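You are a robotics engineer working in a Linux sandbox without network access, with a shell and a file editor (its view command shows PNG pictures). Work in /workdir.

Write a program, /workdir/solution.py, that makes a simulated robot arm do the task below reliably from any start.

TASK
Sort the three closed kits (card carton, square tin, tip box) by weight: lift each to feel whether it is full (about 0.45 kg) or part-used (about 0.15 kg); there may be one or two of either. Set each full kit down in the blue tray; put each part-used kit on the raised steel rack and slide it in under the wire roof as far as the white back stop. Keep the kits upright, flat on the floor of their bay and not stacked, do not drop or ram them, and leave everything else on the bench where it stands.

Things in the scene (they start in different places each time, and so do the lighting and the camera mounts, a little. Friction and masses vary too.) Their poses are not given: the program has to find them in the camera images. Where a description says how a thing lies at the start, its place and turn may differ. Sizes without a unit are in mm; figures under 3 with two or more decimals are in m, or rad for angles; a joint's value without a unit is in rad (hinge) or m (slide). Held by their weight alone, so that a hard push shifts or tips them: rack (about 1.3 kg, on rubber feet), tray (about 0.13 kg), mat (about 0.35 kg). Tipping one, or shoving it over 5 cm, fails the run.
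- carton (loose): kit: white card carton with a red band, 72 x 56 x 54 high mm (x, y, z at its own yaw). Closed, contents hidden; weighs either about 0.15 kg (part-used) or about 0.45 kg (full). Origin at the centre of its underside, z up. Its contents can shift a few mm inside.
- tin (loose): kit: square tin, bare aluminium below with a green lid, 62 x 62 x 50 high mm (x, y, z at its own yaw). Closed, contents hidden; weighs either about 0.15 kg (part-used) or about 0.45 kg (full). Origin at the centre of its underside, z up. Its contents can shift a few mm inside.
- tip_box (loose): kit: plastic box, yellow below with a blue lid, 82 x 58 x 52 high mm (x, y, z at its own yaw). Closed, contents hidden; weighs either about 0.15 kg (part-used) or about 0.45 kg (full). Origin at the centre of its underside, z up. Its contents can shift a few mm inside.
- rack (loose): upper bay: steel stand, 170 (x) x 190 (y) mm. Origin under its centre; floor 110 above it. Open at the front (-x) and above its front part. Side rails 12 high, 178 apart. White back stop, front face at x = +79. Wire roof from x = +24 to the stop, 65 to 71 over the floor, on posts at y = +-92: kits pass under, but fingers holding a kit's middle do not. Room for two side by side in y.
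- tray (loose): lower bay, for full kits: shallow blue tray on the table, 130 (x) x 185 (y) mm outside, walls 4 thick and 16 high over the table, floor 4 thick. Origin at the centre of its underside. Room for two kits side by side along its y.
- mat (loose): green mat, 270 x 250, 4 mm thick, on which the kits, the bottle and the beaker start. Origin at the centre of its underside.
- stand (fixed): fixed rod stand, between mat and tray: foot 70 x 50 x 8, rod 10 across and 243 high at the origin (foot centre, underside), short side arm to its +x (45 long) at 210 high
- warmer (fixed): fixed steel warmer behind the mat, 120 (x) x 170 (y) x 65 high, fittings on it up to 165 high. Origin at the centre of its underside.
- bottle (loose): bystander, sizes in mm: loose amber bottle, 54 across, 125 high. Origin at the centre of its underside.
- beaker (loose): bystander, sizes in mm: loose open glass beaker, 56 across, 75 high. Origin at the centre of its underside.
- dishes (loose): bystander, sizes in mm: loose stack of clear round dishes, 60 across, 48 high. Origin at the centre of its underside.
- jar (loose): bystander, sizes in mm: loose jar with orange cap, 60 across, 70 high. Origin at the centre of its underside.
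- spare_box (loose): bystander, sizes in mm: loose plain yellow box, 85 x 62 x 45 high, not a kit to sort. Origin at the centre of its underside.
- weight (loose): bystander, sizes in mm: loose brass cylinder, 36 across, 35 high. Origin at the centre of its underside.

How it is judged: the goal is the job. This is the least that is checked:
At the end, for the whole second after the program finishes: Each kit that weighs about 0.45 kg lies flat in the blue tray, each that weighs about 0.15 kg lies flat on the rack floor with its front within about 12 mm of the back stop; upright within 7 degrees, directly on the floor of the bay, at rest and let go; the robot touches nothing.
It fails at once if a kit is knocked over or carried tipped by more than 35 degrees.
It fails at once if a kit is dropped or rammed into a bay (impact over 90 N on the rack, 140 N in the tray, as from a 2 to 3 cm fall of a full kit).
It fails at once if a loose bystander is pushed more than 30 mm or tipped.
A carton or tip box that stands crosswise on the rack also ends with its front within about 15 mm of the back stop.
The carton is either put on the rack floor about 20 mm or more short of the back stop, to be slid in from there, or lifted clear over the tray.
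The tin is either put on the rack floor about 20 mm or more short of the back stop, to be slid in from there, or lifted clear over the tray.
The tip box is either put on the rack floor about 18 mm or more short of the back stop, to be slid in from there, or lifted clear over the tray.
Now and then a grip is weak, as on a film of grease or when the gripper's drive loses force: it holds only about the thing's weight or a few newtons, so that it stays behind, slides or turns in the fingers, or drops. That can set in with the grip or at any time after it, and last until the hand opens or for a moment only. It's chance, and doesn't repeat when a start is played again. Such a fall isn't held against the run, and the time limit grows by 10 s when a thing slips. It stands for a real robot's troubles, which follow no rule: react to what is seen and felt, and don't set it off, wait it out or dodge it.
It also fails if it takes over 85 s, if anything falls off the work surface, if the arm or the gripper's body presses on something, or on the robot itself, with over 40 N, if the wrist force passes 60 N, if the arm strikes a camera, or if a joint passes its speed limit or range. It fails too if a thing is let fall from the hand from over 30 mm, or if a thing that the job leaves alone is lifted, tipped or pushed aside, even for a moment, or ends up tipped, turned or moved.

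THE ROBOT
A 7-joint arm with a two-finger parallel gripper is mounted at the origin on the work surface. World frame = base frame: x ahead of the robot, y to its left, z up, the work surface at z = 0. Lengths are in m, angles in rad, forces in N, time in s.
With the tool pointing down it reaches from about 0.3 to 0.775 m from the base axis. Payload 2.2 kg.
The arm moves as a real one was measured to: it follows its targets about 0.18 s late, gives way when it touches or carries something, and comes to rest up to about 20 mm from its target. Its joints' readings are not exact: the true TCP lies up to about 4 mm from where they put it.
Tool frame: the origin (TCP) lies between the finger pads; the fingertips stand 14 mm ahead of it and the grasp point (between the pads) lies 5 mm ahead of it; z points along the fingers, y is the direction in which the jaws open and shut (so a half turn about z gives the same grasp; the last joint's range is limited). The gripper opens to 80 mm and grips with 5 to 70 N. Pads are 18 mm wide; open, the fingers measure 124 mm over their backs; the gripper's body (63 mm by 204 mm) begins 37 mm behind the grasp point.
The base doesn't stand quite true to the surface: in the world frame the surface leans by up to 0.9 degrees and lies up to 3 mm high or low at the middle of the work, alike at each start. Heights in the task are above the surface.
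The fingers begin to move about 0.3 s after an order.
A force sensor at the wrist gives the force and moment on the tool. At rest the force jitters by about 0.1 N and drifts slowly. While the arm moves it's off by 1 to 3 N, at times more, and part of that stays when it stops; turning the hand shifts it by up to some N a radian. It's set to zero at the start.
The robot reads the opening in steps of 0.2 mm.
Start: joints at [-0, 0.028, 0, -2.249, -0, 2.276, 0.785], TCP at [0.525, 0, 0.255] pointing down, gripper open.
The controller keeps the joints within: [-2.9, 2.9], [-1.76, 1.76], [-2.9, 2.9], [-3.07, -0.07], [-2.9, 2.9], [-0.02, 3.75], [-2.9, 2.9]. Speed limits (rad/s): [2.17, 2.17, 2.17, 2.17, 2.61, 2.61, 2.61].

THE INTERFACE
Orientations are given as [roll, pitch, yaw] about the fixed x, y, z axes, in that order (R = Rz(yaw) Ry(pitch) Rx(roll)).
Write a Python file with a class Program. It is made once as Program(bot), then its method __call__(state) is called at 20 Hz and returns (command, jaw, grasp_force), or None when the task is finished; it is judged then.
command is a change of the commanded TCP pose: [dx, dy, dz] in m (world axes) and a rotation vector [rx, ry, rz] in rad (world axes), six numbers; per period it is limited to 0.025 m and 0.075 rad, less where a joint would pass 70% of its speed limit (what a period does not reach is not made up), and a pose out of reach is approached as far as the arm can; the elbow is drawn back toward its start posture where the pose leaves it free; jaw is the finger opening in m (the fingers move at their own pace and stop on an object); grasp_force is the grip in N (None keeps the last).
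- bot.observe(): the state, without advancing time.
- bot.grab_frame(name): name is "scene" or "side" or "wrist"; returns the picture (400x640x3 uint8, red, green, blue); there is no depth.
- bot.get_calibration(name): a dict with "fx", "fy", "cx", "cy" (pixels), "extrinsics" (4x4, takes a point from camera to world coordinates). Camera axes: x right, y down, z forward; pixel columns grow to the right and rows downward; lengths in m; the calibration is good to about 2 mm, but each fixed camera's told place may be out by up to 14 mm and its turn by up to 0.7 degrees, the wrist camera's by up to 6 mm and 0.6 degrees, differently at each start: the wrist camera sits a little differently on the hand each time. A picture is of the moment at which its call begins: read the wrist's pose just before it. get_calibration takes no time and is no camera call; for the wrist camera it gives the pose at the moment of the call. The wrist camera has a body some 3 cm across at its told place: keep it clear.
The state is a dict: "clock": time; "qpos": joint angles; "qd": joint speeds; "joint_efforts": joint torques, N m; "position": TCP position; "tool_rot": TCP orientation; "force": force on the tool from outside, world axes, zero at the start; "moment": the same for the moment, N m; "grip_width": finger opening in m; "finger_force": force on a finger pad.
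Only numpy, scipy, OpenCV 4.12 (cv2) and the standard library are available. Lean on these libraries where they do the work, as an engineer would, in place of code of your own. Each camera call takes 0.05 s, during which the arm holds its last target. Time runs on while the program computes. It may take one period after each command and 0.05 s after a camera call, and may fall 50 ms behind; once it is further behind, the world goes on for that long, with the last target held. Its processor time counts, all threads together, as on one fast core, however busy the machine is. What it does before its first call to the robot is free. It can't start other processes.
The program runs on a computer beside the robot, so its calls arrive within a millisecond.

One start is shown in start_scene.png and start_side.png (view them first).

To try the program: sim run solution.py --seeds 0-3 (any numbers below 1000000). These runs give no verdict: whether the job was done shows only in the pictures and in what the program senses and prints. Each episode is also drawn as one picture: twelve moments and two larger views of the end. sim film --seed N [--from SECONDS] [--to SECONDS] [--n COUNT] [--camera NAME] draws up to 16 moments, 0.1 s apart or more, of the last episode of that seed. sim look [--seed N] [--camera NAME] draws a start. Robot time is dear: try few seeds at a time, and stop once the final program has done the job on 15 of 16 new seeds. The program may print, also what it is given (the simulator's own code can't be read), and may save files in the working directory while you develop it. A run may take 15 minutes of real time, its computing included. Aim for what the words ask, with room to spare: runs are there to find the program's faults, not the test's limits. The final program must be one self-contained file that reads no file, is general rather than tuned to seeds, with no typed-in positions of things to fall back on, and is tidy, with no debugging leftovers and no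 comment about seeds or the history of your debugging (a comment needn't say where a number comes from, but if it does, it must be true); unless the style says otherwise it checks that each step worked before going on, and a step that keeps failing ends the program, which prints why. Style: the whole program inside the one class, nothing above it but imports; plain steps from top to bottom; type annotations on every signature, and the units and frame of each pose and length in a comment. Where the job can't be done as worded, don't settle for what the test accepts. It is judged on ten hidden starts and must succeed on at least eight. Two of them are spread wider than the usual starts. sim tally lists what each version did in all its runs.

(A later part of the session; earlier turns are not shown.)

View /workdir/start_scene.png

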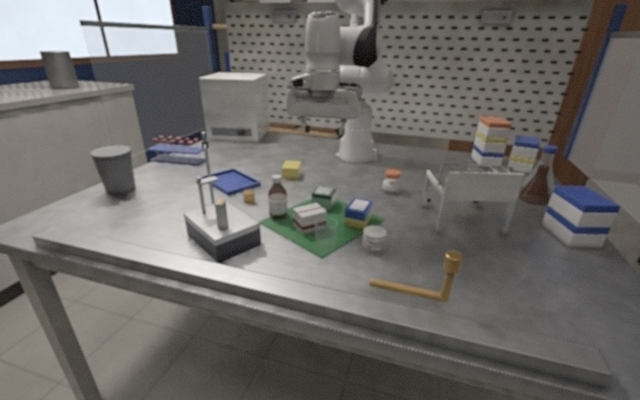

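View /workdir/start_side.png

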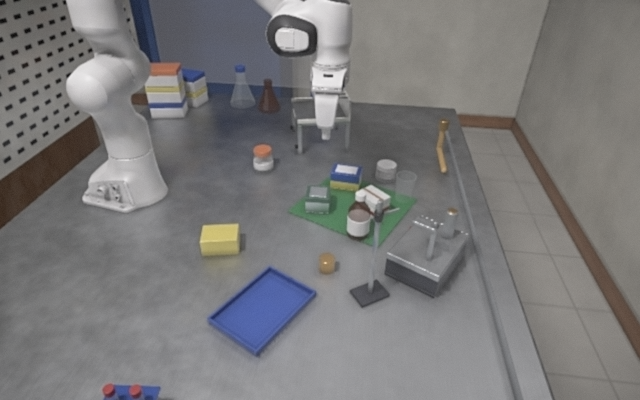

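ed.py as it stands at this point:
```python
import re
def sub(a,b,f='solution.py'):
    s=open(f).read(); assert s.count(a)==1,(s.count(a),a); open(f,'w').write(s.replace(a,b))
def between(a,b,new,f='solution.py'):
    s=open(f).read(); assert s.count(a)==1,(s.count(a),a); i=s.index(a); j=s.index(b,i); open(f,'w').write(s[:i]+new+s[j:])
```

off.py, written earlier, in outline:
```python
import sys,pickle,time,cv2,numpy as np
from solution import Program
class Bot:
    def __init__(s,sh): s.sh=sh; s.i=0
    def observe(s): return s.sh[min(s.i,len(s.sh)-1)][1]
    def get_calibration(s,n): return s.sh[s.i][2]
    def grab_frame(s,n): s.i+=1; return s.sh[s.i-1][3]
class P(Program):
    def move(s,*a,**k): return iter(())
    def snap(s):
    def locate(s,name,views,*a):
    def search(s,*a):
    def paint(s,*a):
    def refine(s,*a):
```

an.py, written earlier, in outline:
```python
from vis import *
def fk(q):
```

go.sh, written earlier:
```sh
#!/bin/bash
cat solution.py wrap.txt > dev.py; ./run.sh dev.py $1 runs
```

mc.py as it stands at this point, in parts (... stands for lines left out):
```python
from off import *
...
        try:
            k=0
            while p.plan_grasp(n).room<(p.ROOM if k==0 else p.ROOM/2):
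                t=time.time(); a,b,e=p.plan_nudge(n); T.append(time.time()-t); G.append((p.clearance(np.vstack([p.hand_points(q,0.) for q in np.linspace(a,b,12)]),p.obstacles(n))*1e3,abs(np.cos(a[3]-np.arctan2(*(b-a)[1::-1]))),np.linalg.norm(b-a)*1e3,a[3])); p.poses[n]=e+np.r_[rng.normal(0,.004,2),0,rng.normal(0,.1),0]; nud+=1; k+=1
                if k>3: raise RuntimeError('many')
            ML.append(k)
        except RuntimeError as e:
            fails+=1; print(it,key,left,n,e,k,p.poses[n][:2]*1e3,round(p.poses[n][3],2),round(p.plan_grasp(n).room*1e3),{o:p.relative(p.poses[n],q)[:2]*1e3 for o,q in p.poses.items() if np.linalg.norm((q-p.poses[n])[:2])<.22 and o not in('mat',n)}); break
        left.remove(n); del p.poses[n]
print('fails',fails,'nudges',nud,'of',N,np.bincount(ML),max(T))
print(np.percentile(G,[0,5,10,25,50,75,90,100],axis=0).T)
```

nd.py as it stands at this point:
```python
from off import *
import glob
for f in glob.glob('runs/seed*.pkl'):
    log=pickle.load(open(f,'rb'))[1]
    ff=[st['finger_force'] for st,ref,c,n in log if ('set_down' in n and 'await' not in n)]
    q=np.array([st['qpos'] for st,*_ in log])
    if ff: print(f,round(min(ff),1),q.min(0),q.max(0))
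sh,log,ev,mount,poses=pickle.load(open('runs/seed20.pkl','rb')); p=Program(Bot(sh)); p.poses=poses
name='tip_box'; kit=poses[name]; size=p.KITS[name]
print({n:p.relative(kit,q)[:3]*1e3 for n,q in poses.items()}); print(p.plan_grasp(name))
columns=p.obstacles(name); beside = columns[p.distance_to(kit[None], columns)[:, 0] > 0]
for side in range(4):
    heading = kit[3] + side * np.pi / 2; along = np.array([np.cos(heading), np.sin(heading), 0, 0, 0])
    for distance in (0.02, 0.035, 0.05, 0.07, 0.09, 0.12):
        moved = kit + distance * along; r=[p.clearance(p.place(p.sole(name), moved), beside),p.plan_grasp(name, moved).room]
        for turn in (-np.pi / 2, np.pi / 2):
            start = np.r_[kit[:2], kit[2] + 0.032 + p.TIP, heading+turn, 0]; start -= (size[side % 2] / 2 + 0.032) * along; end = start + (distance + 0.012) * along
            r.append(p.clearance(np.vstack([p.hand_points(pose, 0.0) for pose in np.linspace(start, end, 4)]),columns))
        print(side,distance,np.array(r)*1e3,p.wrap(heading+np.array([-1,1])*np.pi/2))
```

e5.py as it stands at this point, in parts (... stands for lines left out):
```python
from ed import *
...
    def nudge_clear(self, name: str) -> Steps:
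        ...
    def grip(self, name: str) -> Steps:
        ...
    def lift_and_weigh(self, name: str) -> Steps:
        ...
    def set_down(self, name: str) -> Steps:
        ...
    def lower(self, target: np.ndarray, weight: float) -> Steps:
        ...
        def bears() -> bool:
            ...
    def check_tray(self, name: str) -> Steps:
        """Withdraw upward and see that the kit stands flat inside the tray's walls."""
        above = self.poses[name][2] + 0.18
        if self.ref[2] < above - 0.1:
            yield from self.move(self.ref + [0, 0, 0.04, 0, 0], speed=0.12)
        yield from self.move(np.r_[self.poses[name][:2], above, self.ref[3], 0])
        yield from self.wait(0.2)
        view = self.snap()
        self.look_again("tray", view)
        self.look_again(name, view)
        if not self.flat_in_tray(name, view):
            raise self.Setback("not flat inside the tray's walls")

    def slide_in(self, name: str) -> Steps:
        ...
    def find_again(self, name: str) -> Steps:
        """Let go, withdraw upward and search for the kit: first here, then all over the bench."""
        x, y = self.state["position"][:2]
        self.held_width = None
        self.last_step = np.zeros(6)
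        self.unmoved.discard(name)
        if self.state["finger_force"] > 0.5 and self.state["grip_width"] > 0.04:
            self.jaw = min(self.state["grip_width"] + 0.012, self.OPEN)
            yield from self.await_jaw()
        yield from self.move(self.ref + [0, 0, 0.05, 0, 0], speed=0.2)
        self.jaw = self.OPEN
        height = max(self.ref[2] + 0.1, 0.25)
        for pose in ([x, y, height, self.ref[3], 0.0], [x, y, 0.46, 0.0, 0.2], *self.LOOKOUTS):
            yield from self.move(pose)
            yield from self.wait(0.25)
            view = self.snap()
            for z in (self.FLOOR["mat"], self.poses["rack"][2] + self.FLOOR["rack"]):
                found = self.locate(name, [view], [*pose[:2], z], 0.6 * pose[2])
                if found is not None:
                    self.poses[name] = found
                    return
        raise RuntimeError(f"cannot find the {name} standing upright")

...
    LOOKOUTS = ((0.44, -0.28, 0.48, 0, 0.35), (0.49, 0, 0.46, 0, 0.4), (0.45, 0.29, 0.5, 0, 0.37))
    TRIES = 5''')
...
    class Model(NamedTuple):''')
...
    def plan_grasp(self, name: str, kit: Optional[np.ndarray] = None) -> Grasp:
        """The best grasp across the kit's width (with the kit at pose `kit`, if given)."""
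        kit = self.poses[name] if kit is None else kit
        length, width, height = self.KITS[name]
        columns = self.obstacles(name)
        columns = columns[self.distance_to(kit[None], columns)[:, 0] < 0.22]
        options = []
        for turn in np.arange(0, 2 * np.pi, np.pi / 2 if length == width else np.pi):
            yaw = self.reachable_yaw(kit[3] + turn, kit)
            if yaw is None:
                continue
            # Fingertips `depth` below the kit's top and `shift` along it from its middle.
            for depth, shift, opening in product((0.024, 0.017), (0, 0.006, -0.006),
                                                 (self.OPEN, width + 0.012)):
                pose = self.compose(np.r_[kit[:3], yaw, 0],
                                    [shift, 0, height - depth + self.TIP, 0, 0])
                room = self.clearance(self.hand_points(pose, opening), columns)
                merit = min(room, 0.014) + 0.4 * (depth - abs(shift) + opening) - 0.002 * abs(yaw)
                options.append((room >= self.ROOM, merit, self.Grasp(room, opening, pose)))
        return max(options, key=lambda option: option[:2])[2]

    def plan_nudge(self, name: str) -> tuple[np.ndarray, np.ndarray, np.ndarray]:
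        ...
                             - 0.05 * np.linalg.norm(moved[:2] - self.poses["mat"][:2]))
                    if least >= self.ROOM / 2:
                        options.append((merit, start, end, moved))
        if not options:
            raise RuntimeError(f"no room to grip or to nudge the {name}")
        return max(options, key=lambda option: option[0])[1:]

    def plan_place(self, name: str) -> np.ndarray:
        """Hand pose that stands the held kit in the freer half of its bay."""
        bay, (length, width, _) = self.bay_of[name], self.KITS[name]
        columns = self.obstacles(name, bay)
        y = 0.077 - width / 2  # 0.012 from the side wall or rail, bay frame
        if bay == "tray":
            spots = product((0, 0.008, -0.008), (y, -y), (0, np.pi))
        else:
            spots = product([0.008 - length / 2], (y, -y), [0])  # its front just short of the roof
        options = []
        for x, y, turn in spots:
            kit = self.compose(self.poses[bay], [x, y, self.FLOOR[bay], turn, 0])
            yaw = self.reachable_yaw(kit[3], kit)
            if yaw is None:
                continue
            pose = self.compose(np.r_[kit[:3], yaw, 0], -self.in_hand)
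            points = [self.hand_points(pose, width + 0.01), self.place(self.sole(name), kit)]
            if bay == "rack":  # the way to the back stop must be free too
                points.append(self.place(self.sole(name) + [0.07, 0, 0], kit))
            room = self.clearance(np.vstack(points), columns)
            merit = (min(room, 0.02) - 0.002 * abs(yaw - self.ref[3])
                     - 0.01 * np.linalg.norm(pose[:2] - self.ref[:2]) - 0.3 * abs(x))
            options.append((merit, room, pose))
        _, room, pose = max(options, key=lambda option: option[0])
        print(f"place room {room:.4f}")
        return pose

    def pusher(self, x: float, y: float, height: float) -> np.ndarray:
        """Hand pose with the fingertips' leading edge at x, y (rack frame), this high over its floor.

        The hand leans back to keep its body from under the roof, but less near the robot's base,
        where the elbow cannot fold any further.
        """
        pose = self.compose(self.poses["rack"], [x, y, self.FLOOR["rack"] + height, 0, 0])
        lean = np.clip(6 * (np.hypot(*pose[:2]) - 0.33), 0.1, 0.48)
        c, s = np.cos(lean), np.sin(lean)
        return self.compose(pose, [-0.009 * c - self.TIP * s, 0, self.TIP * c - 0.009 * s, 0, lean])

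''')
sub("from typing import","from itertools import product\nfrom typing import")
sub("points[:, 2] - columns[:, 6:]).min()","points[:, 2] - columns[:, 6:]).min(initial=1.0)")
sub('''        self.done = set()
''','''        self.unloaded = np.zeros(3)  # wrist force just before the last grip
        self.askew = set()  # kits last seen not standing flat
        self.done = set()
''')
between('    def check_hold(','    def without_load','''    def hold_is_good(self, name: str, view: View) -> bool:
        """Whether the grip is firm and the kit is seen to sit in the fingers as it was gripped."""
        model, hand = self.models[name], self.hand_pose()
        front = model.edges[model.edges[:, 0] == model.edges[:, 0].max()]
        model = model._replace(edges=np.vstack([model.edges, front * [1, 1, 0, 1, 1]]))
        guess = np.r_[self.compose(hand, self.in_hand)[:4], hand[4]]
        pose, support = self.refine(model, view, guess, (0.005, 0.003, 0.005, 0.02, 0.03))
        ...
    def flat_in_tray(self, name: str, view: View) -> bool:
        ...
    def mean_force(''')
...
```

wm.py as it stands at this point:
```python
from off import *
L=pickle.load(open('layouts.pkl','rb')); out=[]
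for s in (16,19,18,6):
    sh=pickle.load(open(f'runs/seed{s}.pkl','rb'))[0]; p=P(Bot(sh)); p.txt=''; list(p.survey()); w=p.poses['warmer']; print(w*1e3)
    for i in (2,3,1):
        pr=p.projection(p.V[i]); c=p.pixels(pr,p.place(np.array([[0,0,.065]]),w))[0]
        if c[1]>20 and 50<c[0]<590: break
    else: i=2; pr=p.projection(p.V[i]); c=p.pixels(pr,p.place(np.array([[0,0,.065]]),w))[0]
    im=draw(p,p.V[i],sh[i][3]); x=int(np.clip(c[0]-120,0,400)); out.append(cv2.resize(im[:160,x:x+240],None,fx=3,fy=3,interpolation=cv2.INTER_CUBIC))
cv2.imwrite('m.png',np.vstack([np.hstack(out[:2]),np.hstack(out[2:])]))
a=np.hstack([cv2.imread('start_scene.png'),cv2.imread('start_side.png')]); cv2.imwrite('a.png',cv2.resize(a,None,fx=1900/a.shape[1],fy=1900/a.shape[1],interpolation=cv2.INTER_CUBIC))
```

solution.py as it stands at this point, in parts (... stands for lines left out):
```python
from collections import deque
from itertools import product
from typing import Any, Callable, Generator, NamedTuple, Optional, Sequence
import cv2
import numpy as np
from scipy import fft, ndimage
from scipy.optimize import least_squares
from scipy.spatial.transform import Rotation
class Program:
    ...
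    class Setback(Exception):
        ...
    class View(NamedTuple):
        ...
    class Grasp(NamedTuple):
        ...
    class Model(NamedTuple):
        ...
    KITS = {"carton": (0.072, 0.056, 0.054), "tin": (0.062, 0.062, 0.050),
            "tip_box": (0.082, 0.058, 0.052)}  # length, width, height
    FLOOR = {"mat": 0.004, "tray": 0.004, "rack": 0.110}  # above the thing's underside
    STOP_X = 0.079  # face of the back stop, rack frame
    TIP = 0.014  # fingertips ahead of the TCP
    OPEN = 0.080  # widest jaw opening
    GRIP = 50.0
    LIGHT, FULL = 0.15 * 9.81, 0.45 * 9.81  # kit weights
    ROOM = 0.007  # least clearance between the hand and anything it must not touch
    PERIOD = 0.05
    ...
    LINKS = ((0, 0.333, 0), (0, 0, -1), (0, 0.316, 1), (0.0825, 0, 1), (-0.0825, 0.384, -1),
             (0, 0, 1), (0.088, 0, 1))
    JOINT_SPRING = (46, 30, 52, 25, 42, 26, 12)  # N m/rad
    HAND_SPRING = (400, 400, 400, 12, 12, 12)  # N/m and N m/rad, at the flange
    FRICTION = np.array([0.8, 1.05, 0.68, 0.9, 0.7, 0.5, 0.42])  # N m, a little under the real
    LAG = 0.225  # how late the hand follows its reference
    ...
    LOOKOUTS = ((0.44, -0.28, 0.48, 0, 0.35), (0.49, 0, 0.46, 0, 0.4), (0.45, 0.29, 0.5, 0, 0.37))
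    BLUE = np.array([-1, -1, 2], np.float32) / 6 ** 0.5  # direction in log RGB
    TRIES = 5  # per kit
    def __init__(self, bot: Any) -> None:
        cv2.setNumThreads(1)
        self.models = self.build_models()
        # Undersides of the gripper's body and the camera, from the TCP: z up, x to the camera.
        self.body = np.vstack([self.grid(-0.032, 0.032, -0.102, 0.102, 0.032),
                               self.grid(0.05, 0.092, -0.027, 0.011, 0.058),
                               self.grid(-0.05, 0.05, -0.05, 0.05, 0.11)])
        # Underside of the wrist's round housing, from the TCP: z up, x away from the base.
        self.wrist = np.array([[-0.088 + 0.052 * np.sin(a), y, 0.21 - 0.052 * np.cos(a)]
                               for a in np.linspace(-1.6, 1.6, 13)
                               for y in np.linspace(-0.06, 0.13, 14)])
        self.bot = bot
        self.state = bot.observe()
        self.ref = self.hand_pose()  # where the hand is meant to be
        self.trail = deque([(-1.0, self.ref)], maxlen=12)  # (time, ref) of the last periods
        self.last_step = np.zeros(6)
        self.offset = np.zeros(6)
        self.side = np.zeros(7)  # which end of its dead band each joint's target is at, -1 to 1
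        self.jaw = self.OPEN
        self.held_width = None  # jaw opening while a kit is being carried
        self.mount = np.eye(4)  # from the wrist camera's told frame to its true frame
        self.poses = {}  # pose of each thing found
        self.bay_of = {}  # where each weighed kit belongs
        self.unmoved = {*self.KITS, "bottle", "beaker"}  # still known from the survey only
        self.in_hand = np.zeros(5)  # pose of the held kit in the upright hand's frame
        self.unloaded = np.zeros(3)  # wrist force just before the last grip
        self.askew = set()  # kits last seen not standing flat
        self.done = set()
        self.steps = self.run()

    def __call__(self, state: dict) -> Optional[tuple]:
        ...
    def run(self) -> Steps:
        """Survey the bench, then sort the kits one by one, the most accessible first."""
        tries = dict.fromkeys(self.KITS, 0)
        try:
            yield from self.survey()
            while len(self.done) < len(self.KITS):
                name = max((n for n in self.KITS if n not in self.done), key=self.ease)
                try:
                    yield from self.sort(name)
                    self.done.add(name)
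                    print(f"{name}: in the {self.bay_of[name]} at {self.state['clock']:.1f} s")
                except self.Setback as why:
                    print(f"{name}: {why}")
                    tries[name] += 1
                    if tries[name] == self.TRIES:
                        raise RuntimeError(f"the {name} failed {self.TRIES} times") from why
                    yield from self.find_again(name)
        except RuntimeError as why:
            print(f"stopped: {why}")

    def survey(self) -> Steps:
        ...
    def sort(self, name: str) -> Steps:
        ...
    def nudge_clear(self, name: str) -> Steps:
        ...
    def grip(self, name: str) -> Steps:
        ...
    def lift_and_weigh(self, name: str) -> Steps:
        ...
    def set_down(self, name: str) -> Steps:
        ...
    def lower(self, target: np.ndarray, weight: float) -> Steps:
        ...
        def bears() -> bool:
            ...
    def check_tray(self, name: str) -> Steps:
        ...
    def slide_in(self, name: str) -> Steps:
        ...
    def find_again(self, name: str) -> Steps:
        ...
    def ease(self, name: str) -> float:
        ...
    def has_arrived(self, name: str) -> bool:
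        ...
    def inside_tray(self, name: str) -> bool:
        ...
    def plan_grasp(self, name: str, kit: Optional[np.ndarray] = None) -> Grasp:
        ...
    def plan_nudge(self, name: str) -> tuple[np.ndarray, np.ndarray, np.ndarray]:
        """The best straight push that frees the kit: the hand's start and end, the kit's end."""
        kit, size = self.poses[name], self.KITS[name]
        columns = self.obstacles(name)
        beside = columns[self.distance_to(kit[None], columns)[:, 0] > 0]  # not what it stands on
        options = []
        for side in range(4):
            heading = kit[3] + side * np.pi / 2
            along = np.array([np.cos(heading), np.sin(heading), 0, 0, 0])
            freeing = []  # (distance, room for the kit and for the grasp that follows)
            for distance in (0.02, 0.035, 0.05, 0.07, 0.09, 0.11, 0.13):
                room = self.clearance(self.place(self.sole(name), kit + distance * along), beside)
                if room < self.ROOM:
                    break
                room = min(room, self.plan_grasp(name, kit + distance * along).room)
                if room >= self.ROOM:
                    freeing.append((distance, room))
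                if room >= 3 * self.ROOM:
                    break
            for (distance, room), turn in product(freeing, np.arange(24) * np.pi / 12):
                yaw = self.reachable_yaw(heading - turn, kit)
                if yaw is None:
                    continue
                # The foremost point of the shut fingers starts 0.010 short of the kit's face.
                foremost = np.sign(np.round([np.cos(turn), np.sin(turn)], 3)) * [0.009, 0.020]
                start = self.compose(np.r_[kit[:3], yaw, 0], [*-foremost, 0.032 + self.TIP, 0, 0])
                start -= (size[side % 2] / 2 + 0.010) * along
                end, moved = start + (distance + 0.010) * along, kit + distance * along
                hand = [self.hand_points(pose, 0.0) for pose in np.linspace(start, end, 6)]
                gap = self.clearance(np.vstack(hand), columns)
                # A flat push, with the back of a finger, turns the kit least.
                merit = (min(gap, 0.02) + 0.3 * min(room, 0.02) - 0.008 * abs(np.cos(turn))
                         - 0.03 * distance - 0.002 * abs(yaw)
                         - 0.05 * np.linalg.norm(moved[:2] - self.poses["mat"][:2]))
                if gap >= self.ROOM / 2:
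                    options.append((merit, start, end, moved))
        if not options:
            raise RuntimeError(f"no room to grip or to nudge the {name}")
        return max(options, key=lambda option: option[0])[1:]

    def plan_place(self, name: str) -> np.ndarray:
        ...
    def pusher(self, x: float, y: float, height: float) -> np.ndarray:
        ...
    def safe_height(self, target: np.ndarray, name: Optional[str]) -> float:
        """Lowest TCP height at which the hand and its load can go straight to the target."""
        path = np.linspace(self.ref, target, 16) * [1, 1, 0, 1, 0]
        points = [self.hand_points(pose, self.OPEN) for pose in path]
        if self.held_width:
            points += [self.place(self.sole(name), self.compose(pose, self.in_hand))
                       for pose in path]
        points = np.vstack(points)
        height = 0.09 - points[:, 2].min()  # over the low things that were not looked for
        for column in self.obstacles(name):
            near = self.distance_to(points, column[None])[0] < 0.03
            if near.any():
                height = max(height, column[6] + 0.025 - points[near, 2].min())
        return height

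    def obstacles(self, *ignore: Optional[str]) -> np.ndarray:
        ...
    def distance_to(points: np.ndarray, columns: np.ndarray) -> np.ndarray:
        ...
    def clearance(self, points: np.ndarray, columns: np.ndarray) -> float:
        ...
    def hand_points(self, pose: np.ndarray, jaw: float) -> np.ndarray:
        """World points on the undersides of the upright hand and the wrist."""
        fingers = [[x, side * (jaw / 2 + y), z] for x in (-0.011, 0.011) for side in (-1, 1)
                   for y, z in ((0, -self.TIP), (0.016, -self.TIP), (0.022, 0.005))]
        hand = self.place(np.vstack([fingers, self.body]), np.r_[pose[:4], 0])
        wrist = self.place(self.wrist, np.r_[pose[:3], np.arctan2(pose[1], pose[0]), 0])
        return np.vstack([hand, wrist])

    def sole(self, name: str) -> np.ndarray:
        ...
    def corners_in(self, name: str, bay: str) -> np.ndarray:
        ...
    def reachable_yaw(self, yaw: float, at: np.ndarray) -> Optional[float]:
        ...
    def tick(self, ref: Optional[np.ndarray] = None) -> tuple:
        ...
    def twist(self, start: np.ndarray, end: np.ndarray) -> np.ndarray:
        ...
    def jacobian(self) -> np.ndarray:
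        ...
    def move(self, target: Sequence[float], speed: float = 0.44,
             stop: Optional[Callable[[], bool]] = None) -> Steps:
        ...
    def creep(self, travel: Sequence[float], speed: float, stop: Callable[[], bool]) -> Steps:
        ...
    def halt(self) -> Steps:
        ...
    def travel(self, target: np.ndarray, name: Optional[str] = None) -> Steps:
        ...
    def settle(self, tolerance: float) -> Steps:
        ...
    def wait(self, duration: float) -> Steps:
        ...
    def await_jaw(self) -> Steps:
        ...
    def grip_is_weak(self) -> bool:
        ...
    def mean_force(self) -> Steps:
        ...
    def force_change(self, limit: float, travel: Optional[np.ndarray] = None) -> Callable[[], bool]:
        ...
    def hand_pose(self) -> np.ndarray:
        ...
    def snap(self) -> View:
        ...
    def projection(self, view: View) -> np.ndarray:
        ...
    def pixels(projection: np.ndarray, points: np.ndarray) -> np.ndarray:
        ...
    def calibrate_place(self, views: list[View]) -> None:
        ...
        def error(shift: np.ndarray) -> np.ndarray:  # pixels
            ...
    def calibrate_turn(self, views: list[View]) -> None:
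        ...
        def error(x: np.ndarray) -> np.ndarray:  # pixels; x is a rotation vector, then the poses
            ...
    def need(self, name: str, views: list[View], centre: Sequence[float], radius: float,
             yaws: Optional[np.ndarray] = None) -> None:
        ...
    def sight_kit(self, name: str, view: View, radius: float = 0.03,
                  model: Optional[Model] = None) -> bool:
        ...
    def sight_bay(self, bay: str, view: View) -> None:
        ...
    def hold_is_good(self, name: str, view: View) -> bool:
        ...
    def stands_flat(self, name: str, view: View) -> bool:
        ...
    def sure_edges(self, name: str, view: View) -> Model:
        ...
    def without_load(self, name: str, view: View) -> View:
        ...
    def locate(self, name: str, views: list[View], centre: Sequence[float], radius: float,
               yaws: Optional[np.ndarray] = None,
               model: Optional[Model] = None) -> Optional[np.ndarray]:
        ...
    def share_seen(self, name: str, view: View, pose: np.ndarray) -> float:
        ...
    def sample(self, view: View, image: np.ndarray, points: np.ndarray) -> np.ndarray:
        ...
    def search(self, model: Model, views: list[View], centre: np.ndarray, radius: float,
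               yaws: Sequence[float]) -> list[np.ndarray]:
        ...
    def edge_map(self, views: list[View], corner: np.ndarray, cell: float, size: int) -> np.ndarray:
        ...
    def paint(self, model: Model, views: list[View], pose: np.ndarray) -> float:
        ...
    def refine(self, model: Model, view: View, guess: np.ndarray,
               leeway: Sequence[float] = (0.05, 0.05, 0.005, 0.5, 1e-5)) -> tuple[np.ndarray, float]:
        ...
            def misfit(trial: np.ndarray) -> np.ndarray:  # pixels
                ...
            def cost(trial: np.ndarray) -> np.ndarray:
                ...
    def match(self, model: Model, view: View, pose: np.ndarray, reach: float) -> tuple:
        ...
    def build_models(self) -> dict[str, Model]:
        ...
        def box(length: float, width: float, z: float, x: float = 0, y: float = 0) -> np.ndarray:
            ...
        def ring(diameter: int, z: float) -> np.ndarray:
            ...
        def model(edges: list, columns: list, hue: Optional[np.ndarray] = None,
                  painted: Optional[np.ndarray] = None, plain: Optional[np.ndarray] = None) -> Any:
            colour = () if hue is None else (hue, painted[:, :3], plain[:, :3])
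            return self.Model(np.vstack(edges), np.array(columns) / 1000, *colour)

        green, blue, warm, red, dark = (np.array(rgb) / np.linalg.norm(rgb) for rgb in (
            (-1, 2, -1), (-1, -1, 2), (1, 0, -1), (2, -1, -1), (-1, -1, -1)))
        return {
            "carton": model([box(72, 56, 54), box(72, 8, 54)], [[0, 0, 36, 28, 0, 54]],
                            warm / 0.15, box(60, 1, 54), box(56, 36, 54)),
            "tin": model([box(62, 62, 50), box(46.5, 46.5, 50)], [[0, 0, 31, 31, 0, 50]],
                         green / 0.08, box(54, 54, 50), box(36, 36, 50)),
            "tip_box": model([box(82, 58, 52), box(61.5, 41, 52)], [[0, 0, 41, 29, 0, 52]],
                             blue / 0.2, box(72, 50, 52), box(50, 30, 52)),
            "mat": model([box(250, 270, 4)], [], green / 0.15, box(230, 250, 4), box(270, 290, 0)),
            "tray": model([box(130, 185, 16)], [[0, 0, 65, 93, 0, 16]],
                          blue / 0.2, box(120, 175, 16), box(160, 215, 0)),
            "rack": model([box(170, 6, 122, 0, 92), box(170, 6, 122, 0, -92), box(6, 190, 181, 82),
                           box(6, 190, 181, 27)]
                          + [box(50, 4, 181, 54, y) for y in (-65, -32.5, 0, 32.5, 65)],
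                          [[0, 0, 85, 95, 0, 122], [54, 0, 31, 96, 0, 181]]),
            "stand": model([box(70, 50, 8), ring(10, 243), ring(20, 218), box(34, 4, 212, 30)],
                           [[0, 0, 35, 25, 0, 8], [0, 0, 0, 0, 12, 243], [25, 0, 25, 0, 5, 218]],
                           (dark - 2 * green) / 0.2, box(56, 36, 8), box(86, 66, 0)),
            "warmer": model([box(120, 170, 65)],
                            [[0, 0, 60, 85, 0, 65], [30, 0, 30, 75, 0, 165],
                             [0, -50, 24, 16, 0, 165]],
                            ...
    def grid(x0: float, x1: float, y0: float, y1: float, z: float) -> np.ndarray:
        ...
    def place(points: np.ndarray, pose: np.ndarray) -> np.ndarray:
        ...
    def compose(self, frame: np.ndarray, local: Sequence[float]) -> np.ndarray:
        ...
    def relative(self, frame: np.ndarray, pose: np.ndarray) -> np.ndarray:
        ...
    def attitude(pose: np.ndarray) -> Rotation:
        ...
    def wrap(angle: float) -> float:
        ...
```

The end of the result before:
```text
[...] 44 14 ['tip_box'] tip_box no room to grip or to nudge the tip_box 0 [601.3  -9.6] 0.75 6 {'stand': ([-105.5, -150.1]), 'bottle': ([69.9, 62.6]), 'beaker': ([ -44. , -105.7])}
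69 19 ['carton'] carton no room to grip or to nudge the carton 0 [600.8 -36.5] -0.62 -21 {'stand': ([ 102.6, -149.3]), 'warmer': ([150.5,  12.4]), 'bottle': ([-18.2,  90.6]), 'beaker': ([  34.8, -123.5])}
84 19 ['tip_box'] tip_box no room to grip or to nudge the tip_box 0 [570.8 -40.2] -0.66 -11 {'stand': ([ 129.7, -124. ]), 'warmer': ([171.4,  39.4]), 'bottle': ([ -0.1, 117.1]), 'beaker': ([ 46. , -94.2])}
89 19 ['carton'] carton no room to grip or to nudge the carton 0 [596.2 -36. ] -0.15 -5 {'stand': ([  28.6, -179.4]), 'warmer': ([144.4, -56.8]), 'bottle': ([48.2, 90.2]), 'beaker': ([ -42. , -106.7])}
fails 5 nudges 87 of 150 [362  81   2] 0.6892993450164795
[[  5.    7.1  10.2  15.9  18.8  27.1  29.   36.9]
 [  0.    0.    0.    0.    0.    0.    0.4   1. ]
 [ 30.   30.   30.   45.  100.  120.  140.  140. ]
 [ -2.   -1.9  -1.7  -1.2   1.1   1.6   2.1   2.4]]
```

```bash
cd /workdir && python3 - <<'E'
from ed import *
sub("fails+=1; print(","fails+=1; pickle.dump((n,p.poses),open(f'fail_{sys.argv[1]}_{it}.pkl','wb')); print(","mc.py")
E
export OMP_NUM_THREADS=1; (python3 mc.py 1 120 1 > o1 & python3 mc.py 2 90 1.3 > o2; wait); cat > nd.py <<'E'
from off import *
import glob
sh=pickle.load(open('runs/seed20.pkl','rb'))[0]; p=Program(Bot(sh))
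for f in sorted(glob.glob('fail_*.pkl')):
  name,p.poses=pickle.load(open(f,'rb')); kit=p.poses[name]; size=p.KITS[name]; print(f,name)
  columns=p.obstacles(name); who=[f'{n}{i}' for n in p.poses if n!=name for i in range(len(p.models[n].columns))]
  for side in range(4):
    heading = kit[3] + side * np.pi / 2; along = np.array([np.cos(heading), np.sin(heading), 0, 0, 0])
    for d in (0.02, 0.035, 0.05, 0.07, 0.09, 0.11,.13):
        moved = kit + d * along
        if p.clearance(p.place(p.sole(name), moved), columns)<.007: break
        if p.plan_grasp(name, moved).room<.007: continue
        for h in (.032,.04):
          o=[]
          for turn in np.arange(24)*np.pi/12:
            yaw=p.reachable_yaw(heading-turn,kit)
            if yaw is None: continue
            fm=np.sign(np.round([np.cos(turn), np.sin(turn)], 3)) * [0.009, 0.020]
            start = p.compose(np.r_[kit[:3], yaw, 0], [*-fm, h + p.TIP, 0, 0])-(size[side % 2] / 2 + 0.010) * along
            H=np.vstack([p.hand_points(q, 0.0) for q in np.linspace(start,start+(d+.01)*along, 6)])
            g=[p.clearance(H,c[None]) for c in columns]; i=np.argsort(g); o.append((round(g[i[0]]*1e3),who[i[0]],round(g[i[1]]*1e3),who[i[1]],round(yaw,1).item()))
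          print('   ',side,d,h,sorted(o)[::-1][:2])
        break
E
python3 nd.py
```

```text
fail_1_115.pkl carton
    2 0.07 0.032 [(3, 'beaker0', 6, 'warmer1', -1.7), (-1, 'stand2', 3, 'beaker0', 3.3)]
    2 0.07 0.04 [(6, 'warmer1', 7, 'bottle0', -1.7), (4, 'bottle1', 6, 'warmer1', 1.4)]
fail_1_53.pkl tip_box
    2 0.05 0.032 [(-4, 'warmer1', 3, 'warmer2', 1.1), (-8, 'warmer1', -6, 'bottle0', 1.7)]
    2 0.05 0.04 [(-4, 'warmer1', 3, 'warmer2', 1.1), (-8, 'warmer1', -6, 'bottle0', 1.7)]
fail_1_70.pkl carton
    1 0.02 0.032 [(-6, 'stand1', -5, 'stand2', 3.3), (-9, 'stand1', -5, 'stand2', 3.0)]
    1 0.02 0.04 [(-6, 'stand1', -5, 'stand2', 3.3), (-9, 'stand1', -5, 'stand2', 3.0)]
    2 0.09 0.032 [(-19, 'bottle0', -7, 'bottle1', 2.8), (-19, 'bottle0', -12, 'bottle1', -0.4)]
    2 0.09 0.04 [(-19, 'bottle0', -7, 'bottle1', 2.8), (-19, 'bottle0', -11, 'bottle1', 1.2)]
fail_1_91.pkl tin
    2 0.05 0.032 [(-6, 'warmer2', -4, 'bottle0', 3.3), (-6, 'warmer2', -4, 'bottle0', 0.2)]
    2 0.05 0.04 [(-6, 'warmer2', -4, 'bottle0', 3.3), (-6, 'warmer2', -4, 'bottle0', 0.2)]
    3 0.02 0.032 [(-2, 'bottle0', 10, 'bottle1', -1.9), (-9, 'bottle0', 2, 'bottle1', -1.6)]
    3 0.02 0.04 [(-2, 'bottle0', 10, 'bottle1', -1.9), (-9, 'bottle0', 2, 'bottle1', -1.6)]
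fail_1_98.pkl tip_box
    2 0.09 0.032 [(3, 'warmer2', 5, 'warmer1', 1.9), (1, 'warmer2', 2, 'bottle0', 0.9)]
    2 0.09 0.04 [(3, 'warmer2', 5, 'warmer1', 1.9), (1, 'warmer2', 2, 'bottle0', 0.9)]
fail_2_14.pkl carton
    2 0.11 0.032 [(-3, 'warmer2', 1, 'warmer0', -1.8), (-3, 'warmer2', 1, 'warmer0', -2.1)]
    2 0.11 0.04 [(1, 'warmer0', 3, 'warmer2', -2.1), (1, 'warmer0', 3, 'warmer1', -1.8)]
fail_2_44.pkl tip_box
    2 0.11 0.032 [(3, 'bottle0', 15, 'bottle1', -0.8), (-3, 'bottle0', 9, 'bottle1', -1.1)]
    2 0.11 0.04 [(3, 'bottle0', 15, 'bottle1', -0.8), (-3, 'bottle0', 9, 'bottle1', -1.1)]
fail_2_69.pkl carton
    2 0.09 0.032 [(-15, 'warmer2', -13, 'warmer1', 0.4), (-19, 'warmer1', 2, 'warmer0', -1.9)]
    2 0.09 0.04 [(-15, 'warmer2', -13, 'warmer1', 0.4), (-19, 'warmer1', 2, 'warmer0', -1.9)]
fail_2_84.pkl tip_box
    2 0.07 0.032 [(1, 'warmer1', 3, 'beaker0', -1.4), (0, 'bottle0', 3, 'beaker0', 2.7)]
    2 0.07 0.04 [(1, 'warmer1', 11, 'beaker0', -1.4), (1, 'warmer1', 7, 'bottle0', 1.7)]
fail_2_89.pkl carton
    2 0.02 0.032 [(3, 'beaker0', 5, 'warmer2', -1.2), (-8, 'bottle0', 3, 'bottle1', 2.2)]
    2 0.02 0.04 [(5, 'warmer2', 5, 'warmer1', -1.2), (-8, 'bottle0', 3, 'bottle1', 2.2)]
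```

```bash
cd /workdir && python3 - <<'E'
from ed import *
sub('''[30, 0, 30, 75, 0, 165],
                             [0, -50, 24, 16, 0, 165]],''','''[20, 48, 0, 0, 17, 165],
                             [3, -48, 26, 14, 0, 165]],''')
sub("[*-foremost, 0.032 + self.TIP","[*-foremost, 0.035 + self.TIP")
sub("if gap >= self.ROOM / 2:","if gap >= 0.002:")
E
rm fail_*; export OMP_NUM_THREADS=1; (python3 mc.py 3 150 1 > o1 & python3 mc.py 4 150 1.3 > o2; wait); cat o1 o2 | sed 's/array//g'; ./go.sh 20,22-24
```

```text
18 19 ['tip_box'] tip_box no room to grip or to nudge the tip_box 0 [590.3 -50.2] -0.89 -4 {'stand': ([134.8, -99.6]), 'warmer': ([137.6,  69.1]), 'bottle': ([ 49.5, -85.6]), 'beaker': ([-35. , 117.4])}
23 19 ['carton'] carton no room to grip or to nudge the carton 0 [589.8 -50.7] -0.55 -16 {'stand': ([  94.1, -138.1]), 'warmer': ([152.9,  20. ]), 'bottle': ([ -6.9, 113.6]), 'beaker': ([ 16.2, -95.4])}
fails 2 nudges 97 of 150 [353  93   2] 0.5415842533111572
[[  4.8   6.7  10.8  19.1  21.1  26.6  32.   38.2]
 [  0.    0.    0.    0.    0.    0.    0.4   1. ]
 [ 30.   57.   60.   80.  100.  120.  120.  140. ]
 [ -2.1  -1.9  -1.8  -1.5   1.3   1.7   2.    2.5]]
41 18 ['tip_box'] tip_box no room to grip or to nudge the tip_box 0 [615.2   0.1] 0.05 -23 {'stand': ([  65. , -141.2]), 'warmer': ([185.3,  26.5]), 'bottle': ([ -4.4, -91. ]), 'beaker': ([ 18.4, 127.7])}
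90 19 ['carton'] carton no room to grip or to nudge the carton 0 [592.5 -50.4] -0.41 -16 {'stand': ([  70.9, -151.5]), 'warmer': ([151.8,  -3.5]), 'bottle': ([  5.3, 113.6]), 'beaker': ([ -19.5, -104.5])}
fails 2 nudges 90 of 150 [359  88   1] 0.6199250221252441
[[  2.7   5.2   6.   15.9  19.9  22.3  28.3  32. ]
 [  0.    0.    0.    0.    0.    0.3   0.5   0.9]
 [ 30.   30.   45.   80.  100.  120.  120.  140. ]
 [ -2.1  -1.9  -1.8  -1.7   1.2   1.8   2.1   3.3]]
seed 20: ran (55.7 s, 2.3 s of it while the program computed)
  peaks (forces smoothed over 0.04 s; joint_speed as a share of its limit): {'wrist_N': 6.53, 'joint_speed': 0.65}
    turn [-5.06 -2.27 10.39] 15 0.5021835272746664
    tin: weighs 4.16 N
    hold [  0.16  -0.02   4.42  12.88 -20.58] 1.0
    place room 0.0522
    hold [  0.1   -0.01   4.53  11.84 -19.7 ] 1.0
    place room 0.1070
    touch [ 0.51 -0.11  0.07  0.    0.  ]
    flat [-0.33 20.97] 1.0
    tray [33.16 78.29]
    tin: in the tray at 19.3 s
    carton: weighs 1.51 N
    hold [ -1.56   0.9   -1.38  -2.36 -11.9 ] 1.0
    place room 0.1343
    hold [ -1.86  -0.44  -1.39   0.11 -13.53] 1.0
    place room 0.2032
    touch [ 1.06 -0.39  3.74  0.    0.  ]
    hit True 1.9889616521235973
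    gap 0.0032 [ 40.13  44.38 115.07  11.53  -0.  ]
    carton: in the rack at 35.2 s
    tip_box: weighs 4.85 N
    hold [-0.14  0.27  0.86 -2.71 -3.34] 1.0
    place room 0.0081
    hold [-0.52  0.32  0.56 -0.04  2.31] 1.0
    place room 0.0081
    touch [0.84 0.47 1.22 0.   0.  ]
    flat [-51.23   7.54] 0.91
    tray [42.12 75.68]
    tip_box: in the tray at 54.4 s
seed 22: stopped at 59.30 s: the arm or the gripper's body pressed on something with over 40 N (arm wrist1 on stand_c1) (59.3 s, 2.38 s of it while the program computed)
  peaks (forces smoothed over 0.04 s; joint_speed as a share of its limit): {'wrist_N': 13.99, 'joint_speed': 0.69}
    turn [-9.11  3.53  6.22] 12 0.6380640648961481
    tin: weighs 1.44 N
    hold [ 0.94  0.89 -0.06  7.56 -7.28] 1.0
    place room 0.1158
    hold [  2.36   0.36   4.34   6.17 -41.69] 1.0
    place room 0.1130
    touch [ 0.45 -0.33  1.31  0.    0.  ]
    hit True -2.648784042080447
    gap -0.0084 [ 56.63 -47.19 109.59   8.73   0.  ]
    tin: in the rack at 22.1 s
    carton: weighs 4.11 N
    hold [ -0.5   -0.08  -2.1    5.98 -10.69] 1.0
    place room 0.0179
    hold [-0.58  0.03 -2.22  6.   -9.8 ] 1.0
    place room 0.0191
    touch [ 0.54 -0.04  2.79  0.    0.  ]
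    flat [ 13.69 -29.43] 1.0
    tray [48.85 77.97]
    carton: in the tray at 34.8 s
    tip_box: weighs 4.80 N
    hold [-3.27  0.65  2.75  2.8  30.94] 1.0
    place room -0.0040
    hold [ 3.05 -0.31  1.45  0.16 74.99] 1.0
    place room -0.0060
seed 23: ran (53.74 s, 2.44 s of it while the program computed)
  peaks (forces smoothed over 0.04 s; joint_speed as a share of its limit): {'wrist_N': 6.46, 'joint_speed': 0.65}
    turn [-12.77  -6.51  13.88] 14 0.6063020891068314
    tip_box: weighs 4.45 N
    hold [ 1.02  0.45  0.7   8.81 -2.34] 0.98
    place room 0.0535
    hold [ 1.06 -0.22 -0.04  9.49 15.64] 1.0
    place room 0.1160
    touch [1.   0.06 0.33 0.   0.  ]
    flat [-3.71 -9.34] 1.0
    tray [42.02 78.61]
    tip_box: in the tray at 18.4 s
    tin: weighs 1.85 N
    hold [  2.68   0.14   5.08   5.18 -22.41] 1.0
    place room 0.0874
    hold [  3.08   0.33   5.66   7.55 -21.03] 1.0
    place room 0.1147
    touch [ 0.81 -0.75  1.99  0.    0.  ]
    hit True 1.4101570339567224
    gap 0.0014 [ 46.97  43.09 113.53  12.41  -0.  ]
    tin: in the rack at 34.2 s
    carton: weighs 4.91 N
    hold [-1.06 -0.13 -1.32  9.27 -9.46] 1.0
    place room 0.0144
    hold [-0.89 -0.1  -1.22  9.2  -8.29] 1.0
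    place room 0.0144
    touch [-0.12  0.65 -1.8   0.    0.  ]
    flat [-11.49  14.08] 1.0
    tray [37.03 72.98]
    carton: in the tray at 52.4 s
seed 24: ran (53.03 s, 1.82 s of it while the program computed)
  peaks (forces smoothed over 0.04 s; joint_speed as a share of its limit): {'wrist_N': 6.68, 'joint_speed': 0.71}
    turn [-5.28  6.76  7.41] 14 0.548652177844062
    carton: weighs 1.49 N
    hold [ -1.98   0.2   -1.02  11.66 -11.06] 0.99
    place room 0.1142
    hold [ -1.57  -0.88  -0.98  10.16 -11.43] 1.0
    place room 0.1107
    touch [ 0.69 -0.55  2.41  0.    0.  ]
    hit True 0.4277267125099339
    gap 0.0022 [ 41.45 -49.73 111.95  21.97   0.  ]
    carton: in the rack at 21.9 s
    tip_box: weighs 1.47 N
    hold [-0.02 -0.12  0.66  2.62 -8.47] 1.0
    place room 0.0179
    hold [-0.03 -0.07  0.61 -4.13 -1.79] 1.0
    place room 0.0179
    touch [ 1.3  -0.83  0.73  0.    0.  ]
    hit True 1.5375190862269341
    gap -0.0001 [ 38.23  41.51 112.33   5.33   0.  ]
    tip_box: in the rack at 37.8 s
    tin: weighs 4.54 N
    hold [  0.39   0.86   0.42   0.56 -28.9 ] 0.97
    place room 0.0626
    hold [ 2.2  -0.56 -0.26 -3.76  2.42] 1.0
    place room 0.1052
    touch [0.67 0.59 0.38 0.   0.  ]
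    flat [39.13  9.25] 1.0
    tray [33.61 78.29]
    tin: in the tray at 51.7 s
4 run
mv: cannot stat 'runs/1799221591253549431.pkl': No such file or directory
```

```bash
cd /workdir && ls -t pics | head -4; sed -i 's/len(s.log)%100==0 and len(s.log)>1500/len(s.log)%150==0/' wrap.txt; cp pics/$(ls -t pics | grep _22.png | head -1) a.png
```

View /workdir/a.png

```text
film_38_24.png
film_38_23.png
film_38_22.png
film_38_20.png
```

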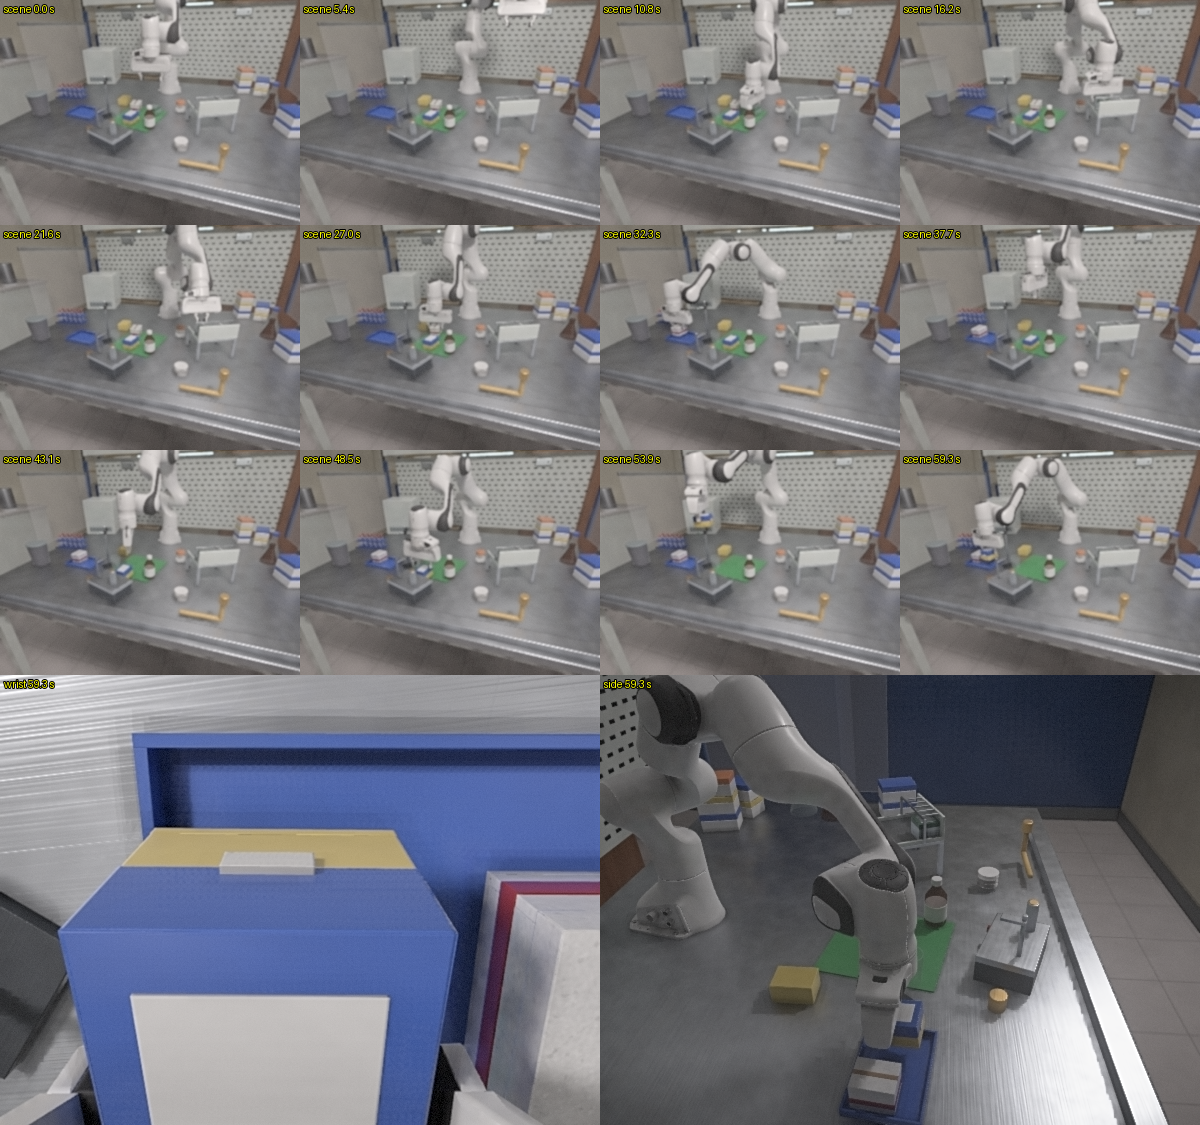

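```bash
cd /workdir && cat kin.py | head -30; cat > e5.py <<'E'
from ed import *
between('''        # Undersides of the gripper's body''','''        self.bot = bot''','''        # Points on the gripper's body and the camera, from the TCP: z up, x to the camera.
        self.body = np.vstack([self.grid(-0.032, 0.032, -0.102, 0.102, 0.032),
                               self.grid(-0.032, 0.032, -0.102, 0.102, 0.07),
                               self.grid(0.05, 0.092, -0.027, 0.011, 0.058),
                               self.grid(-0.05, 0.05, -0.05, 0.05, 0.11)])
        # Points under the wrist's round housing, from the TCP: z up, x away from the forearm.
        self.wrist = np.array([[-0.088 + 0.055 * np.sin(a), y, 0.21 - 0.055 * np.cos(a)]
                               for a in np.linspace(-1.6, 1.6, 13)
                               for y in np.linspace(-0.06, 0.135, 14)])
''')
between('''        """World points on the undersides of the upright hand''','''    def sole(''','''        """World points on the undersides of the hand and the wrist."""
        fingers = [[x, side * (jaw / 2 + y), z] for x in (-0.011, 0.011) for side in (-1, 1)
                   for y, z in ((0, -self.TIP), (0.016, -self.TIP), (0.022, 0.005))]
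        hand = self.place(np.vstack([fingers, self.body]), pose)
        # The wrist's axis is square to the hand and to the forearm, which flattens with reach.
        reach = np.hypot(*pose[:2])
        forearm = np.r_[pose[:2] / reach, -np.tan(1.9 - 1.9 * reach)]
        up = -self.attitude(pose).as_matrix()[:, 2]
        axis = np.cross(up, forearm) / np.linalg.norm(np.cross(up, forearm))
        return np.vstack([hand, pose[:3] + self.wrist @ [np.cross(axis, up), axis, up]])

''')
sub('''np.linspace(self.ref, target, 16) * [1, 1, 0, 1, 0]''','''np.linspace(self.ref, target, 16) * [1, 1, 0, 1, 1]''')
sub('''        self.in_hand = np.zeros(5)  # pose of the held kit in the upright hand's frame
''','''        self.lean = {}  # the hand's lean while it holds each kit upright
        self.in_hand = np.zeros(5)  # pose of the held kit from the TCP: z up, x to the camera
''')
sub('''                name = max((n for n in self.KITS if n not in self.done), key=self.ease)
''','''                self.lean = {n: self.plan_lean(n) for n in self.KITS if n not in self.done}
                name = max(self.lean, key=self.ease)
''')
sub('''[shift, 0, height - depth + self.TIP, 0, 0])''','''[shift, 0, height - depth + self.TIP, 0, self.lean[name]])''')
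between('''    def plan_place(''','''    def pusher(''','''    def plan_lean(self, name: str) -> float:
        """Lean to grip with: none, unless the stand would then be in the way at the tray."""
        if self.bay_of.get(name) == "rack" or sum(self.bay_of[n] == "tray" for n in self.done) == 2:
            return 0.0
        in_hand = np.array([0, 0, 0.010 - self.KITS[name][2], 0, 0])
        upright, aslant = (self.best_place(name, "tray", in_hand, lean)[0] for lean in (0.0, 0.35))
        print("lean", name, round(upright * 1e3), round(aslant * 1e3))  # DBG
        return 0.35 if upright < min(self.ROOM, aslant) else 0.0

    def plan_place(self, name: str) -> np.ndarray:
        """Hand pose that stands the held kit in its bay."""
        room, pose = self.best_place(name, self.bay_of[name], self.in_hand, self.lean[name])
        print(f"place room {room:.4f}")  # DBG
        if room < -0.002:
            raise RuntimeError(f"no room to set the {name} down in the {self.bay_of[name]}")
        return pose

    def best_place(self, name: str, bay: str, in_hand: np.ndarray,
                   lean: float) -> tuple[float, np.ndarray]:
        """Clearance and hand pose for standing a kit so held in the freer half of a bay."""
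        length, width, _ = self.KITS[name]
        columns = self.obstacles(name, bay)
        if bay == "tray":  # spots are x, y and yaw in the bay's frame; 0.012 from an end wall
            spots = [(share * (0.051 - along / 2), side * (0.077 - across / 2), yaw + flip)
                     for along, across, yaw in ((length, width, 0), (width, length, np.pi / 2))
                     for share, side, flip in product((0, 0.5, -0.5, 1, -1), (1, -1), (0, np.pi))]
        else:  # 0.014 from a rail, with its front just short of the roof
            spots = [(0.008 - length / 2, side * (0.075 - width / 2), 0) for side in (1, -1)]
        options = []
        for x, y, turn in spots:
            kit = self.compose(self.poses[bay], [x, y, self.FLOOR[bay], turn, 0])
            yaw = self.reachable_yaw(kit[3], kit)
            if yaw is None:
                continue
            pose = self.compose(np.r_[kit[:3], yaw, 0], [*-in_hand[:4], lean])
            points = [self.hand_points(pose, width + 0.01), self.place(self.sole(name), kit)]
            if bay == "rack":  # the way to the back stop must be free too
                points.append(self.place(self.sole(name) + [0.07, 0, 0], kit))
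            room = self.clearance(np.vstack(points), columns)
            merit = (min(room, 0.02) - 0.3 * abs(x) - 0.012 * abs(np.sin(turn))
                     - 0.002 * abs(yaw - self.poses[bay][3])
                     - 0.01 * np.linalg.norm(pose[:2] - self.ref[:2]))
            options.append((room >= self.ROOM, merit, room, pose))
        return max(options, key=lambda option: option[:2])[2:]

''')
sub('''        yield from self.move(np.r_[self.poses[name][:2], above, self.ref[3], 0])''','''        yield from self.move(np.r_[self.poses[name][:2], above, self.ref[3:]])''')
sub('''([x, y, height, self.ref[3], 0.0], [x''','''([x, y, height, *self.ref[3:]], [x''')
sub('''        front = model.edges[model.edges[:, 0] == model.edges[:, 0].max()]
        model = model._replace(edges=np.vstack([model.edges, front * [1, 1, 0, 1, 1]]))
        guess = np.r_[self.compose(hand, self.in_hand)[:4], hand[4]]
''','''        if not self.lean[name]:  # the lower edge of its front is in view too
            front = model.edges[model.edges[:, 0] == model.edges[:, 0].max()]
            model = model._replace(edges=np.vstack([model.edges, front * [1, 1, 0, 1, 1]]))
        guess = np.r_[self.compose(hand, self.in_hand)[:4], hand[4] - self.lean[name]]
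''')
E
python3 e5.py; cat > wr.py <<'E'
from off import *
from scipy.spatial.transform import Rotation as R
sh,log,*_=pickle.load(open('runs/seed7.pkl','rb')); p=Program(Bot(sh))
for s in (7,23,20):
  log=pickle.load(open(f'runs/seed{s}.pkl','rb'))[1]
  for st,ref,c,n in log:
    if n.endswith('lower/creep/halt') or n.endswith('slide_in/creep/halt'):
        frame, origin = np.eye(3), np.zeros(3); F=[]
        for (a, d, tw), an in zip(p.LINKS, st["qpos"]):
            origin = origin + a * frame[:, 0]; frame = frame @ R.from_euler("XZ", [tw * np.pi / 2, an]).as_matrix(); origin = origin + d * frame[:, 2]; F.append((origin,frame[:,2]))
        r=np.hypot(*ref[:2]); p.wrist=np.array([[-.088,0,.21],[-.088,.13,.21]]); w=p.hand_points(ref,.06)[-2:]
        print(s,round(r,2),ref[2:],'slope',round(np.arcsin(-F[4][1][2]),2),round(1.9-1.9*r,2),(w[0]-F[5][0])*1e3,(w[1]-F[5][0]+.13*F[5][1])*1e3)
E
OMP_NUM_THREADS=1 python3 wr.py
```

```text
from u import *
from scipy.optimize import least_squares
DH=[(0,.333,0),(0,0,-np.pi/2),(0,.316,np.pi/2),(.0825,0,np.pi/2),(-.0825,.384,-np.pi/2),(0,0,np.pi/2),(.088,0,np.pi/2)]
def fk(q):
    T=np.eye(4)
    for (a,d,al),t in zip(DH,q):
        ca,sa,c,s=np.cos(al),np.sin(al),np.cos(t),np.sin(t)
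        T=T@np.array([[c,-s,0,a],[s*ca,c*ca,-sa,-d*sa],[s*sa,c*sa,ca,d*ca],[0,0,0,1]])
    return T
st=load(3)[0][1]; Tt=np.eye(4);Tt[:3,:3]=R.from_euler('xyz',st['tool_rot']).as_matrix();Tt[:3,3]=st['position']
X=np.linalg.inv(fk(st['qpos']))@Tt; q0=st['qpos']
def ik(p,yaw,tilt):
    Rm=R.from_euler('z',yaw)*R.from_euler('y',-tilt)*R.from_euler('x',np.pi)
    def f(q):
        T=fk(q)@X; return np.r_[T[:3,3]-p,(R.from_matrix(T[:3,:3])*Rm.inv()).as_rotvec()*.3,(q-q0)*1e-4]
    s=least_squares(f,q0); return s.x.round(2),round(np.linalg.norm(s.fun[:6]),4)
if __name__=='__main__':
  print(X)
  for p in ((.28,.25,.14),(.25,.2,.14),(.29,.40,.14),(.62,.42,.14),(.68,.42,.14)):
    for t in (0,.3,.49): print(p,t,*ik(p,.2,t))
  for p in ((.45,-.3,.5),(.5,0,.5),(.45,.33,.5)): print(p,*ik(p,0,.35))
  s=load(13); a=s[5]
  cv2.imwrite('m.png',np.hstack([cv2.resize(a[3][:160,330:560,::-1],(690,480)),cv2.resize(load(7)[1][3][110:230,350:470,::-1],(480,480)),cv2.resize(load(13)[0][3][160:280,200:320,::-1],(480,480))]))
  for uv,z in (((352,52),.065),((364,128),.065),((520,100),.065),((400,28),.125),((400,28),.165),((493,22),.065),((398,50),.065)): print(uv,z,back(a,uv,z))
  a=load(8)[3]; print(back(a,(575,375),.05),back(a,(600,155),.13))
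7 0.42 [0.2 0.1 0. ] slope 1.04 1.1 [ 0.2 -0.7  4.3] [-0.9 -1.3  4.2]
7 0.43 [0.1 0.1 0.5] slope 1.11 1.08 [-12.3  -3.   -1.3] [-16.3  12.3  -3. ]
7 0.74 [ 0.  -0.3  0. ] slope 0.73 0.5 [-2.  -3.4  4.6] [-5.9 -0.3  4.9]
7 0.47 [0.2 0.1 0. ] slope 0.99 1.01 [-1.5  1.3  4.3] [0.4 2.9 4.1]
7 0.48 [0.2 0.1 0.5] slope 1.08 0.98 [-23.6  -2.8  -7. ] [-28.2  31.1  -7.7]
23 0.61 [ 0.1 -0.1  0. ] slope 1.02 0.74 [-3.5 -4.   4.5] [-10.    2.6   3.9]
23 0.48 [0.2 0.3 0. ] slope 0.99 0.98 [-2.7  2.3  4.3] [0.9 6.1 4.3]
23 0.51 [0.1 0.3 0.5] slope 1.07 0.94 [-32.4  -4.3 -11.6] [-40.   43.8  -9. ]
23 0.56 [ 0.  -0.1  0. ] slope 1.12 0.84 [-2.2 -3.1  4.4] [-6.9  0.4  4.4]
20 0.61 [ 0.  -0.2  0. ] slope 1.03 0.73 [-4.6 -3.8  4.5] [-10.4   3.9   4.2]
20 0.54 [0.2 0.2 0. ] slope 0.92 0.88 [-3.3  2.6  4.3] [1.3 7.5 4.4]
20 0.55 [0.2 0.2 0.5] slope 1.04 0.85 [-30.    0.9 -10. ] [-30.   45.1  -5.8]
20 0.56 [ 0.  -0.2  0. ] slope 1.13 0.84 [-4.2 -4.7  4.6] [-11.9   3.2   3.9]
```

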